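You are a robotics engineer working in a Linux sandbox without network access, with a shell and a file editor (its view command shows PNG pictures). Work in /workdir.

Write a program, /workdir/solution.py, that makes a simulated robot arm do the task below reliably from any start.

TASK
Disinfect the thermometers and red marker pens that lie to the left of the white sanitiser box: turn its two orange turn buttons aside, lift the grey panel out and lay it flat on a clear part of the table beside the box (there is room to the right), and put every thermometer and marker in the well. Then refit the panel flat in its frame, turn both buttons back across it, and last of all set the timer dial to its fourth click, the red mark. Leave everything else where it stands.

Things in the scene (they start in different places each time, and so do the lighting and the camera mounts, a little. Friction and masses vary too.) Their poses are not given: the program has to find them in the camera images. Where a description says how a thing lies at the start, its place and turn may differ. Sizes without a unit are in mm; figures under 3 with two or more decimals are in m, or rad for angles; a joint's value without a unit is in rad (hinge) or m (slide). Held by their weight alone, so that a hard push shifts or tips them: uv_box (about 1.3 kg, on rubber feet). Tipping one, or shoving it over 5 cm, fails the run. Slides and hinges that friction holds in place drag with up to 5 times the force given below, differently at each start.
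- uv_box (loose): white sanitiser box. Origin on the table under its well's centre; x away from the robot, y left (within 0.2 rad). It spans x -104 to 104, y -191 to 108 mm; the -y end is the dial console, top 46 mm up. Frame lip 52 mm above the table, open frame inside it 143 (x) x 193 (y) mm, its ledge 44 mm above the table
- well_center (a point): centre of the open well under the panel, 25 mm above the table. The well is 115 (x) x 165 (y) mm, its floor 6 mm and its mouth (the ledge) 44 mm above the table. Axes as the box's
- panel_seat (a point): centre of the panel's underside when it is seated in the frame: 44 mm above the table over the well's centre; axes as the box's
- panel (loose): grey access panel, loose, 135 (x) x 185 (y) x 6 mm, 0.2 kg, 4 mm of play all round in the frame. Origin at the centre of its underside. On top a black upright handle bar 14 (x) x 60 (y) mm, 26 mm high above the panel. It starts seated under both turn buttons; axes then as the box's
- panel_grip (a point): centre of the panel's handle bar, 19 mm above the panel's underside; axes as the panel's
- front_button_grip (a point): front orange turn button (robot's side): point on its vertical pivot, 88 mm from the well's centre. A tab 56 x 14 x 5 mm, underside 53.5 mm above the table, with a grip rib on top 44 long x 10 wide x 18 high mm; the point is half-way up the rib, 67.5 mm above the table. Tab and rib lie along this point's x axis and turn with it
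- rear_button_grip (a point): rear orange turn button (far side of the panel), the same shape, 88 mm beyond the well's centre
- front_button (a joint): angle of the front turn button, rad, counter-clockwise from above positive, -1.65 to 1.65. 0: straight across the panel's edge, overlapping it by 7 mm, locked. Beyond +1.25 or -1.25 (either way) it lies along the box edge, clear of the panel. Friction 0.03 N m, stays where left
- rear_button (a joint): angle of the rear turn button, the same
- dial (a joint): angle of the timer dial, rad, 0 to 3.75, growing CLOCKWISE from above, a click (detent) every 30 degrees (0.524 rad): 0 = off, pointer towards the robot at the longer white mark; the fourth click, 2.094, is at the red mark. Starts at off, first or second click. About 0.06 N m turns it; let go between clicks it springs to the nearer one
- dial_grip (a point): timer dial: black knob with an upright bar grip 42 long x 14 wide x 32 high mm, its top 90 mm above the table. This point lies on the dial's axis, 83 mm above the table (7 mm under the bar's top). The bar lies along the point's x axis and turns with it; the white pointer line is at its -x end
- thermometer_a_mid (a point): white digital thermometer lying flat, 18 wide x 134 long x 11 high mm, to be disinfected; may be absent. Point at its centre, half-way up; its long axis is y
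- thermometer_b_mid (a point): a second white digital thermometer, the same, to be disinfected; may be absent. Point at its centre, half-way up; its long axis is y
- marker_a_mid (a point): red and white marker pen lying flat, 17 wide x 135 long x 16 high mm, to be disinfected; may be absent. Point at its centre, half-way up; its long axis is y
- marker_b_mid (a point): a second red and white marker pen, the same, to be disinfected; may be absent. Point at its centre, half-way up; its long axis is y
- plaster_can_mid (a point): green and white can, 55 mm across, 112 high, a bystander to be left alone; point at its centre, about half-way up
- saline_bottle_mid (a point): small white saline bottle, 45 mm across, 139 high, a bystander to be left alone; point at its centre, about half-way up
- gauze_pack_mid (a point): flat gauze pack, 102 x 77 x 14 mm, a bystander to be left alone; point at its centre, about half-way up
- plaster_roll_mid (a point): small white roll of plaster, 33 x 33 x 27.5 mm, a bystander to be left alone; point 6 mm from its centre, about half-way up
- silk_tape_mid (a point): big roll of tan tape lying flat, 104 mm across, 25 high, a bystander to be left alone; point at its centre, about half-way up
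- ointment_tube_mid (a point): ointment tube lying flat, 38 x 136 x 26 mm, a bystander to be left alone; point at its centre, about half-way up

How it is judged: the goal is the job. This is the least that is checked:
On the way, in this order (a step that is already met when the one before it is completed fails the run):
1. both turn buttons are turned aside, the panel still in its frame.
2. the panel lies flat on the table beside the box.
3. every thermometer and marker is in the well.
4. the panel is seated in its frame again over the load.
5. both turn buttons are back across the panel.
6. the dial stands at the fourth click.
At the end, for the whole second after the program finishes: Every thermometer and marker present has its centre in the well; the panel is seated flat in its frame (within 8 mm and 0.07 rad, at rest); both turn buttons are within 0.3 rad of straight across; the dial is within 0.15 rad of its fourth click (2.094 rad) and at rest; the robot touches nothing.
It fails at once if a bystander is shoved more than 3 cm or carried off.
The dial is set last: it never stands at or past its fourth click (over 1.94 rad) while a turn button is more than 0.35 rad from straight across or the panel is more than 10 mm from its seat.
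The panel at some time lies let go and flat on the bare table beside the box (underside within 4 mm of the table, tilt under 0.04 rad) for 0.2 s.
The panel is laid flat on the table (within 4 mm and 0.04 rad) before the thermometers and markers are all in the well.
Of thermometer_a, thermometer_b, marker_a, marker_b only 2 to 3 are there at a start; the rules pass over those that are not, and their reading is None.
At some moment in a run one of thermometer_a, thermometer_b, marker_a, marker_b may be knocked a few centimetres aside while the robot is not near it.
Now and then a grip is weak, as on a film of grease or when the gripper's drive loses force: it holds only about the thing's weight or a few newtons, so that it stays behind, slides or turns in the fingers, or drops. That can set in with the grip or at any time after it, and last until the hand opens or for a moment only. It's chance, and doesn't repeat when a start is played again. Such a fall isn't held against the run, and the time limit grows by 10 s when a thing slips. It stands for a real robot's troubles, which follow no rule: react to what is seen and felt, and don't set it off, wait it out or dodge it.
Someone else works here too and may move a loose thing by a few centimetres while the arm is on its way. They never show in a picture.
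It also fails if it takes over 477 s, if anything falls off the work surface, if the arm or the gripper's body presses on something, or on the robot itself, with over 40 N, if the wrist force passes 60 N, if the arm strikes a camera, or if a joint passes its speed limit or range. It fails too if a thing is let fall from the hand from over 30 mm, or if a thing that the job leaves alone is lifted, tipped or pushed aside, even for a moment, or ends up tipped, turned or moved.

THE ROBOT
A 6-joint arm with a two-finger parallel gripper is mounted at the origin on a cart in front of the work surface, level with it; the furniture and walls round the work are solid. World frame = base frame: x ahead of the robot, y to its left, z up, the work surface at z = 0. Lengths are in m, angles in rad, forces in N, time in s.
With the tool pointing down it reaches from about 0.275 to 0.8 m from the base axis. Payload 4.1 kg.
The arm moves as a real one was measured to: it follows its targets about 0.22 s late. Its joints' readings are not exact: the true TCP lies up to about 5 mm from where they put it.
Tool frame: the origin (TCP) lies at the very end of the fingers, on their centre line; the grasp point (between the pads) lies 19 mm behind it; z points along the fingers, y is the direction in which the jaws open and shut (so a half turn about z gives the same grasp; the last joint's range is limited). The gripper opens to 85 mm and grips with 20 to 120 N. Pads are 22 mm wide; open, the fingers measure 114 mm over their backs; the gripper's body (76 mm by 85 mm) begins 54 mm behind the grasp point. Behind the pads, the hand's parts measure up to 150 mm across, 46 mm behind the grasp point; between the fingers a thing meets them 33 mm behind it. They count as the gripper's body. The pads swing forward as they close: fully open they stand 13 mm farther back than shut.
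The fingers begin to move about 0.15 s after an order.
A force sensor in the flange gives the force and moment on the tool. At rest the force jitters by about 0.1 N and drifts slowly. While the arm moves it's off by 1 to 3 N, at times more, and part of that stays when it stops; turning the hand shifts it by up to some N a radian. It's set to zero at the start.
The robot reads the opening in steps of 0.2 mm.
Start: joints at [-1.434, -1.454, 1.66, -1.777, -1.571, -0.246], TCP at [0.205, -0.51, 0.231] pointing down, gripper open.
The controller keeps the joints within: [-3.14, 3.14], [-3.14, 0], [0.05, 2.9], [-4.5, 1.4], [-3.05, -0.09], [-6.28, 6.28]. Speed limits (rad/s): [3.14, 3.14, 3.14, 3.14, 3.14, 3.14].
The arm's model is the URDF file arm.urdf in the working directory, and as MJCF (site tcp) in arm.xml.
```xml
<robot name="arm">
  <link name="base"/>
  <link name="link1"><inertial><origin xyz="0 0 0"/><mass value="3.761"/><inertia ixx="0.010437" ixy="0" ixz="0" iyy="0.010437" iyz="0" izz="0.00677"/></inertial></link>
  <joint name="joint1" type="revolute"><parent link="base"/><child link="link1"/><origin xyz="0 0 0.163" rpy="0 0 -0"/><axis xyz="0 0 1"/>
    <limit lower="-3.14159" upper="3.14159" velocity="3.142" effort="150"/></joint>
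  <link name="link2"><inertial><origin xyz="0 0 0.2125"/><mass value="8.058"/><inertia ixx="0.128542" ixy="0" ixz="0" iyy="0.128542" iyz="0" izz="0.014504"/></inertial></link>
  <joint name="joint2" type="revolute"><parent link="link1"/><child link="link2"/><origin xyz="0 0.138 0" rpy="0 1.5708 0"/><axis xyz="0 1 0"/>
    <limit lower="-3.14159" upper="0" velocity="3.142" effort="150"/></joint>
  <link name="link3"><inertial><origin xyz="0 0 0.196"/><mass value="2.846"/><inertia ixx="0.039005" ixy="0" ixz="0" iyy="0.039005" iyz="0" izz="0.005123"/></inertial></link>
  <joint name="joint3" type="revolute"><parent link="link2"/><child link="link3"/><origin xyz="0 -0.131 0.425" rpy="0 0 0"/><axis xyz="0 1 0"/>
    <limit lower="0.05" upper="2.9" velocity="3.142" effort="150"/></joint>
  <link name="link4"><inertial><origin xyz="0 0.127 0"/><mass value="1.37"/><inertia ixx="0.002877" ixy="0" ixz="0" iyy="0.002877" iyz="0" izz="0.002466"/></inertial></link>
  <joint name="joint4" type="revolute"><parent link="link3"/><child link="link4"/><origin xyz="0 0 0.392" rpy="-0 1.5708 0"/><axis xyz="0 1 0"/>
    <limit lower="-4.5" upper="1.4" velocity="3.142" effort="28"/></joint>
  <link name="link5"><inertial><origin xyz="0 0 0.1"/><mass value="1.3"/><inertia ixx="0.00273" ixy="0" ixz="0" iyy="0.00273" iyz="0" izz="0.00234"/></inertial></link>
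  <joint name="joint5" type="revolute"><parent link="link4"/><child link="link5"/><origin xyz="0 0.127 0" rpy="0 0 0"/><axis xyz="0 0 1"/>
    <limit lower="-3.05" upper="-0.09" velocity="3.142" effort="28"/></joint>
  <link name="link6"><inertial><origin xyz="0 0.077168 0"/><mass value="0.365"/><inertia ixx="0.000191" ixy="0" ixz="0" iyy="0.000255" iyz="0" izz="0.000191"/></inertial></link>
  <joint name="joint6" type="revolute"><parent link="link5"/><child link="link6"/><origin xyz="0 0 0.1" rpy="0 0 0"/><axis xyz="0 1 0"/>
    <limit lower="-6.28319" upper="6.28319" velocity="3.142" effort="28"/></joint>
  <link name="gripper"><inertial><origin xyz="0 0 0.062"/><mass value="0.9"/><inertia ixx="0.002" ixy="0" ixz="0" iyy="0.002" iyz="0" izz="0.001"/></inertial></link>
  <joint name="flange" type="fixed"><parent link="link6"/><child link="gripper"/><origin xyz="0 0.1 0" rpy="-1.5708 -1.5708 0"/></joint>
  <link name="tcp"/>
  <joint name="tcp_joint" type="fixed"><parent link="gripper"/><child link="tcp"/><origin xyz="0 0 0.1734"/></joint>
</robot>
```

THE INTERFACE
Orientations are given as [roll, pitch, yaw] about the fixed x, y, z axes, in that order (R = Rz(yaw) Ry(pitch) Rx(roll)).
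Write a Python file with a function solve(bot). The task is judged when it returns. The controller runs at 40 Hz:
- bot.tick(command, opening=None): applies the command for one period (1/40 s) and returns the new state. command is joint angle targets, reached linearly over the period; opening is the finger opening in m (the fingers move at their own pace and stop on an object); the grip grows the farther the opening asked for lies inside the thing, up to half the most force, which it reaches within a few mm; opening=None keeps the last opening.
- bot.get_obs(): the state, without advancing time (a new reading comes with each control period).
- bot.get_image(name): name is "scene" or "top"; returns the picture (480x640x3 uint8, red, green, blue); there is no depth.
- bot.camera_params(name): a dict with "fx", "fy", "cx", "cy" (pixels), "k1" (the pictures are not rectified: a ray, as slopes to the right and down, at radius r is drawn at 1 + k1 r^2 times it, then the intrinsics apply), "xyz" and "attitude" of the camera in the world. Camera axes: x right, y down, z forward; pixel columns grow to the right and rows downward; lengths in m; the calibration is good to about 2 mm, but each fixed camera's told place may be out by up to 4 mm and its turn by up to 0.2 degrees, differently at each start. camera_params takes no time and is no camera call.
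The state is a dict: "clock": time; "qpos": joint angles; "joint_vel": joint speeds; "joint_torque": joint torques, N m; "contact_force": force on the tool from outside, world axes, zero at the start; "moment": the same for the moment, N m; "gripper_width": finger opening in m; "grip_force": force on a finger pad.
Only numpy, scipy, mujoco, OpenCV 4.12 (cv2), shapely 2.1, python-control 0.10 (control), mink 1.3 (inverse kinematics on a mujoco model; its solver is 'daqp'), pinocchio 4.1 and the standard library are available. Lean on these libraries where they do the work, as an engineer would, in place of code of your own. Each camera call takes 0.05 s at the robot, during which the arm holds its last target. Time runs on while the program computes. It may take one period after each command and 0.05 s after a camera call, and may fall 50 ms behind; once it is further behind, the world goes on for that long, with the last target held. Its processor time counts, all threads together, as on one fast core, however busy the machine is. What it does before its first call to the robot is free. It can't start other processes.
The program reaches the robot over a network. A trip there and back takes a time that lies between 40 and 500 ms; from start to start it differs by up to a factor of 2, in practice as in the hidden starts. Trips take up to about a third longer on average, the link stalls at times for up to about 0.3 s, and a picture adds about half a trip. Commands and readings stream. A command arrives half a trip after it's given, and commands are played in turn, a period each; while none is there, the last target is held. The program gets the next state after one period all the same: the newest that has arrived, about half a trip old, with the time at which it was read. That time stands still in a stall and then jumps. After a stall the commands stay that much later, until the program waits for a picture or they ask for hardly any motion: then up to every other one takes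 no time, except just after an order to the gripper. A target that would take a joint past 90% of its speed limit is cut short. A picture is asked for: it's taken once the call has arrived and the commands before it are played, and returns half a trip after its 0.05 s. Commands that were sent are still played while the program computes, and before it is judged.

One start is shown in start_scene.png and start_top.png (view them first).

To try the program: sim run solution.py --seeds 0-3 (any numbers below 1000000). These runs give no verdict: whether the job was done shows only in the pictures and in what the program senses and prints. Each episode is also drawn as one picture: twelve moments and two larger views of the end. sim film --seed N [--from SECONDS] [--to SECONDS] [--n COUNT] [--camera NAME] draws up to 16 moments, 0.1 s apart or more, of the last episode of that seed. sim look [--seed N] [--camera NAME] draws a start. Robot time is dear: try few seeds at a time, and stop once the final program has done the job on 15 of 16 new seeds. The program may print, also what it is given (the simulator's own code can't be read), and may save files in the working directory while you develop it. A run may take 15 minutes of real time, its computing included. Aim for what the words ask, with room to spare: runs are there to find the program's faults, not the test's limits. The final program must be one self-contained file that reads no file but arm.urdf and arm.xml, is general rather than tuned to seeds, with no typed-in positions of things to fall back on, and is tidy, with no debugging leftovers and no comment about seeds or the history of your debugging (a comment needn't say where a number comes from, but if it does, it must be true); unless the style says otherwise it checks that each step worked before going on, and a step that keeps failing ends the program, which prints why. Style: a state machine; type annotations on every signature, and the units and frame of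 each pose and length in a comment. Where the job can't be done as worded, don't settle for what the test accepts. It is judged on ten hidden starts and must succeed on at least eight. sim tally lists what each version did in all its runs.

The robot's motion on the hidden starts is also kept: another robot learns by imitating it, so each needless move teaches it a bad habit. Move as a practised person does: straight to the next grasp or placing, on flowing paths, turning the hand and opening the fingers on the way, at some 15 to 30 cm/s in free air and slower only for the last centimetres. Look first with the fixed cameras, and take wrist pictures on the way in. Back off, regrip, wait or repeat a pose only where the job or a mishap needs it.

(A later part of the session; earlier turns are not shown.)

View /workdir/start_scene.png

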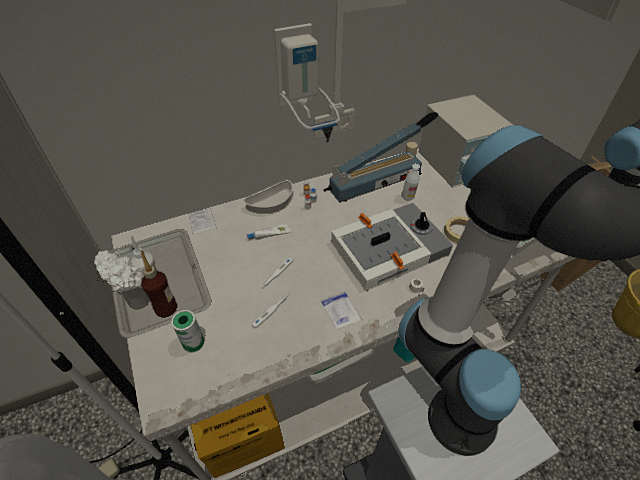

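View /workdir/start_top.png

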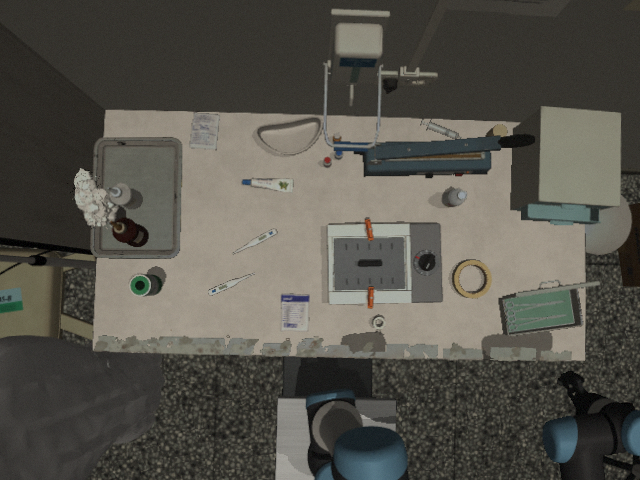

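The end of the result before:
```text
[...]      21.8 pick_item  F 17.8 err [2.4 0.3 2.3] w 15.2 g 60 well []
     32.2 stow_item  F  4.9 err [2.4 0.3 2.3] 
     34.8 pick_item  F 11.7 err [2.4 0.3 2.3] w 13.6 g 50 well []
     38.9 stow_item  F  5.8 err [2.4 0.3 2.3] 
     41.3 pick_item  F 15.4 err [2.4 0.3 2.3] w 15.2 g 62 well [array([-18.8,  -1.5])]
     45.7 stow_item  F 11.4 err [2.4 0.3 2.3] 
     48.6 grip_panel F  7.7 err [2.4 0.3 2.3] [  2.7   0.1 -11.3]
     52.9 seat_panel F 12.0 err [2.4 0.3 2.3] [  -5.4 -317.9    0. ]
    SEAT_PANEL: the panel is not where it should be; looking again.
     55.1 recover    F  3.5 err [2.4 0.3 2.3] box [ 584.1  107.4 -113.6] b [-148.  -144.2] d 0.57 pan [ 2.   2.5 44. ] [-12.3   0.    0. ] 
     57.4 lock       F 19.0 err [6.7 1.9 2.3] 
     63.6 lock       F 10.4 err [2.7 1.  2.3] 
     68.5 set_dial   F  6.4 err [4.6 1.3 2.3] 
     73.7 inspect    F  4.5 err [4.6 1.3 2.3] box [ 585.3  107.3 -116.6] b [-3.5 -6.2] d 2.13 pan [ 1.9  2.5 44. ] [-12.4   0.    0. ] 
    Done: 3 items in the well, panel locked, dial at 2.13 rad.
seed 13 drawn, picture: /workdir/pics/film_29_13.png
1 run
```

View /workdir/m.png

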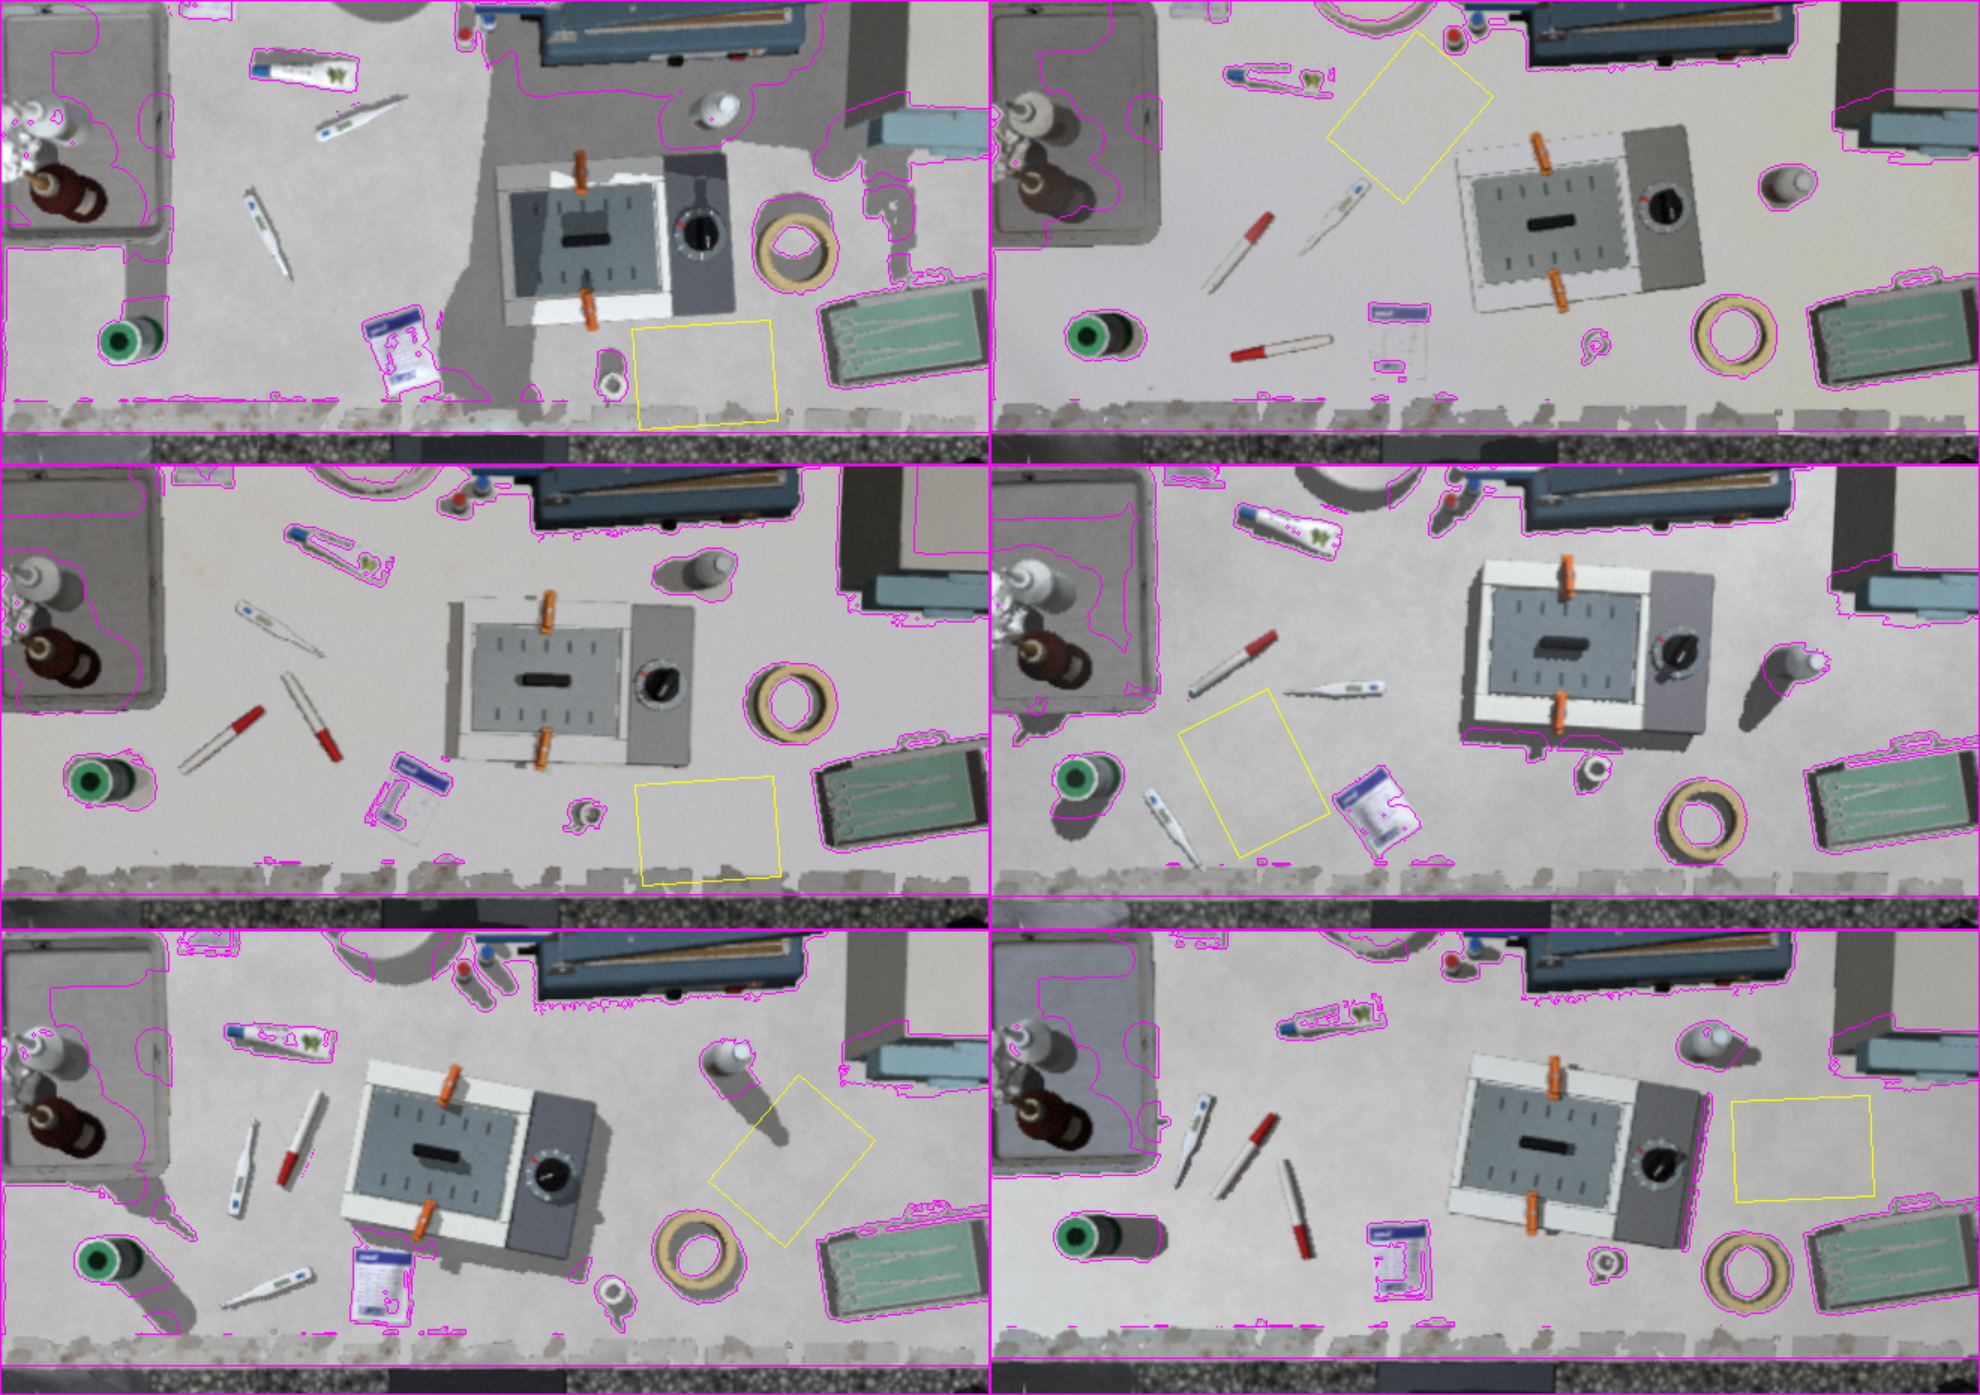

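```bash
cd /workdir; cat > zoom.py <<'E'
import pickle,numpy as np,dev,sys,cv2
np.set_printoptions(precision=1,suppress=True,linewidth=200)
o=[]
for a in sys.argv[1:]:
    s,ks=a.split(':'); L,pics=pickle.load(open(f'data/run_{s}.pkl','rb'))
    print(s,[(i,p['state'][:4],p['name'][0]) for i,p in enumerate(pics)])
    for k in eval(ks):
        p=pics[k]; c=pics[2]['pose'][:3]+[.088,0,-.07]
        if p['state']=='lay_panel': c=p['pose'][:3]
        u=dev.proj(p['cam'],c).astype(int); im=cv2.resize(p['im'][u[1]-50:u[1]+50,u[0]-62:u[0]+63],None,fx=4,fy=4,interpolation=2); cv2.putText(im,f"{s} {k} {p['state']}",(5,20),0,.6,(255,255,0),2);o.append(im)
o+=[o[0]*0]*(-len(o)%4)
dev.save('m2.png',np.vstack([np.hstack(o[i:i+4]) for i in range(0,len(o),4)]))
E
python3 zoom.py '0:[8,10,11,-1]' '5:[8,10,11,12,13,14,15,-1]' '13:[4,9,11,12,13,14,15,16]'
python3 -c "
import pickle,numpy as np
np.set_printoptions(precision=1,suppress=True,linewidth=200)
for s in (0,5):
  L,p=pickle.load(open(f'data/run_{s}.pkl','rb'))
  for r in L[-66::3]: print('%.2f'%r[0],r[1:4]*1e3,r[5:10]*1e3,r[10:17])
  print()
"; sim film --seed 0 --from 55 --to 56.1 --n 4 --camera scene
```

View /workdir/m2.png

```text
0 [(0, 'surv', 't'), (1, 'surv', 's'), (2, 'unlo', 't'), (3, 'unlo', 't'), (4, 'lay_', 't'), (5, 'pick', 's'), (6, 'pick', 't'), (7, 'pick', 's'), (8, 'pick', 't'), (9, 'pick', 's'), (10, 'pick', 't'), (11, 'grip', 't'), (12, 'seat', 's'), (13, 'seat', 't')]
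5 [(0, 'surv', 't'), (1, 'surv', 's'), (2, 'unlo', 't'), (3, 'unlo', 't'), (4, 'lay_', 't'), (5, 'pick', 's'), (6, 'pick', 't'), (7, 'pick', 's'), (8, 'pick', 't'), (9, 'pick', 's'), (10, 'pick', 't'), (11, 'grip', 't'), (12, 'reco', 't'), (13, 'pick', 't'), (14, 'reco', 't'), (15, 'pick', 't')]
13 [(0, 'surv', 't'), (1, 'surv', 's'), (2, 'unlo', 't'), (3, 'unlo', 't'), (4, 'lay_', 't'), (5, 'reco', 't'), (6, 'pick', 's'), (7, 'pick', 't'), (8, 'pick', 's'), (9, 'pick', 't'), (10, 'pick', 's'), (11, 'pick', 't'), (12, 'grip', 't'), (13, 'seat', 's'), (14, 'reco', 't'), (15, 'lock', 't'), (16, 'insp', 't')]
53.19 [591.  -96.5 135. ] [   8.   572.5 -245.1  134.7   12.2] [ 61.1  -5.7 -11.9  -1.   -0.4   0.2   0.1]
53.27 [593.7 -75.7 135. ] [   8.   575.2 -224.6  134.8   12.2] [ 61.1  -6.2 -12.5  -1.1  -0.4   0.2   0.1]
53.34 [596.1 -57.8 132.6] [   8.   577.9 -204.   134.9   12.2] [ 61.1  -6.8 -11.   -2.   -0.4   0.2   0.1]
53.42 [597.6 -46.1 124.7] [   8.   580.9 -181.   134.9   12.2] [ 61.1  -6.4 -11.   -1.2  -0.4   0.2   0.1]
53.52 [598.4 -40.2 112.6] [   8.   584.5 -153.4  134.9   12.2] [ 61.1  -6.5 -12.8  -1.9  -0.4   0.2   0.1]
53.60 [598.6 -39.  103.5] [   8.   587.3 -132.7  134.9   12.2] [ 61.1  -6.7 -11.7  -3.1  -0.4   0.2   0.1]
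53.68 [598.6 -38.9  99.3] [   8.   590.3 -109.7  134.9   12.2] [ 61.1  -5.6 -10.8  -1.1  -0.4   0.2   0.1]
53.73 [598.6 -38.9  99. ] [  8.  592.  -96.3 134.6  12.2] [ 61.1  -6.4 -10.4  -0.8  -0.2   0.2   0.1]
53.81 [598.6 -38.9  99. ] [  8.  594.2 -78.8 133.4  12.2] [ 61.1  -6.3 -11.   -2.   -0.3   0.2   0.1]
54.83 [598.  -38.4  98.1] [  8.  598.5 -38.8  98.9  12.2] [ 61.1  -6.1 -11.1  -1.3  -0.4   0.2   0.1]
54.94 [595.2 -36.1  93.8] [  8.  598.5 -38.8  98.8  12.2] [ 61.1  -6.1 -11.4  -1.3  -0.4   0.2   0.1]
55.02 [591.4 -32.9  86.3] [  8.  598.5 -38.8  98.8  12.2] [ 61.1  -6.2 -11.5  -1.6  -0.4   0.2   0.1]
55.02 [590.9 -32.5  80.2] [ 13.4 598.5 -38.8  98.8  12.2] [ 61.1  -6.2 -11.5  -1.6  -0.4   0.2   0.1]
55.08 [590.9 -32.5  74.3] [ 13.4 598.5 -38.8  98.8  12.2] [ 61.1  -6.4 -11.2  -1.4  -0.4   0.2   0.1]
55.19 [590.9 -32.5  69.9] [ 13.4 598.4 -38.8  98.7  12.2] [ 61.1  -6.  -11.3  -1.   -0.4   0.2   0.1]
55.30 [590.9 -32.5  67.6] [ 13.4 597.5 -38.   97.3  12.2] [ 61.1  -6.  -11.9  -1.3  -0.4   0.2   0.1]
55.37 [590.9 -32.5  65.4] [ 13.4 596.5 -37.1  95.6  12.2] [ 61.1  -5.2 -11.7  -0.6  -0.4   0.2   0.1]
55.43 [590.9 -32.5  63.2] [ 13.4 594.8 -35.7  92.3  12.2] [ 61.1  -6.1 -11.6  -1.5  -0.4   0.2   0.1]
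55.54 [590.9 -32.5  61.4] [ 13.4 592.7 -33.9  85.   13.6] [ 19.2  -6.8 -11.9  -1.7  -0.4   0.3   0.1]
55.61 [590.9 -32.5  61. ] [ 13.4 591.9 -33.3  80.2  13.6] [ 18.9  -6.1 -11.7  -2.3  -0.4   0.2   0.1]
55.68 [590.9 -32.5  61. ] [ 13.4 591.4 -32.9  75.4  13.6] [ 18.9  -6.4 -12.   -1.9  -0.4   0.2   0.1]
55.73 [590.9 -32.5  61. ] [ 32.  591.2 -32.7  73.2  13.6] [ 18.9  -5.9 -12.1  -1.8  -0.4   0.2   0.1]

80.08 [539.1  99.   68.7] [  8.  539.2  99.    8.2  13.1] [58.4 -0.7 -0.1  3.7 -0.   0.4 -0. ]
80.12 [539.1  99.   89.5] [  8.  539.1  99.    8.4  12.9] [58.4  1.1  0.3 -0.4 -0.  -0.1 -0. ]
80.20 [539.1  99.  109.1] [  8.  539.   99.    9.9  12.9] [58.5  1.3  0.  -0.6 -0.  -0.1 -0. ]
80.28 [537.   98.3 123.7] [  8.  538.9  99.   14.   12.9] [58.5  1.4 -0.1 -1.7 -0.  -0.1 -0. ]
80.35 [529.8  96.  132. ] [  8.  539.   99.   21.6  12.9] [58.5  1.6 -0.1  0.5  0.  -0.1 -0. ]
80.38 [516.8  91.8 135. ] [  8.  539.2  98.9  25.5  12.9] [58.5  2.3  0.   0.8  0.  -0.1 -0. ]
80.46 [503.9  87.7 132.1] [  8.  539.2  98.9  35.7  12.9] [58.5  0.7 -0.5 -0.2 -0.  -0.1 -0. ]
80.58 [496.7  85.4 123.7] [  8.  539.6  98.9  57.1  12.9] [58.5  2.2 -0.7 -0.8 -0.  -0.1 -0. ]
80.67 [494.5  84.7 109.1] [  8.  539.8  98.9  76.6  12.9] [58.5  1.8  0.1  0.9 -0.  -0.1 -0. ]
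80.74 [494.5  84.7  89.4] [  8.  539.7  98.7  93.4  12.9] [58.5  1.1  0.2  0.7  0.  -0.1 -0. ]
80.80 [494.5  84.7  70.4] [  8.  538.3  98.3 105.2  12.9] [58.5  1.7  1.2  0.1  0.  -0.2 -0. ]
80.88 [494.5  84.7  56.4] [  8.  533.8  96.9 117.5  12.9] [58.5  2.1  0.5  0.9  0.  -0.2 -0. ]
80.96 [494.5  84.7  47.3] [  8.  524.5  93.9 125.9  12.9] [58.5  1.3  0.7  1.2 -0.  -0.1 -0. ]
81.02 [494.5  84.7  41.3] [  8.  517.1  91.5 128.   12.9] [58.5  2.3  0.5  0.2 -0.  -0.1 -0. ]
81.08 [494.5  84.7  35.3] [  8.  509.3  89.1 126.4  12.9] [58.5  0.  -0.1  1.2 -0.1 -0.  -0. ]
81.19 [494.5  84.7  29.4] [  8.  501.4  86.5 114.2  12.9] [58.5  0.6  0.6  0.5  0.   0.  -0. ]
81.27 [494.5  84.7  25.5] [  8.  498.6  85.6 100.   12.9] [58.5  1.9 -0.8  0.3 -0.  -0.1 -0. ]
81.32 [494.5  84.7  25. ] [  8.  497.5  85.3  89.7  12.9] [58.5  2.  -0.1  0.2  0.  -0.1 -0. ]
81.39 [494.5  84.7  25. ] [  8.  496.4  85.   74.8  12.9] [58.5  1.5  0.  -0.9  0.  -0.1 -0. ]
81.47 [494.5  84.7  25. ] [ 25.  495.5  84.8  61.2  12.9] [58.5  1.5 -0.  -0.2  0.  -0.1 -0. ]
81.57 [494.5  84.7  25.5] [ 25.  495.1  84.7  49.8  12.9] [59.   1.4  1.2  4.   0.1 -0.1 -0. ]
81.64 [494.5  84.7  29.5] [ 25.  495.2  84.7  42.5  12.9] [58.6  2.1  1.9  4.1  0.  -0.2 -0. ]

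picture: /workdir/pics/part_0_0.png
```

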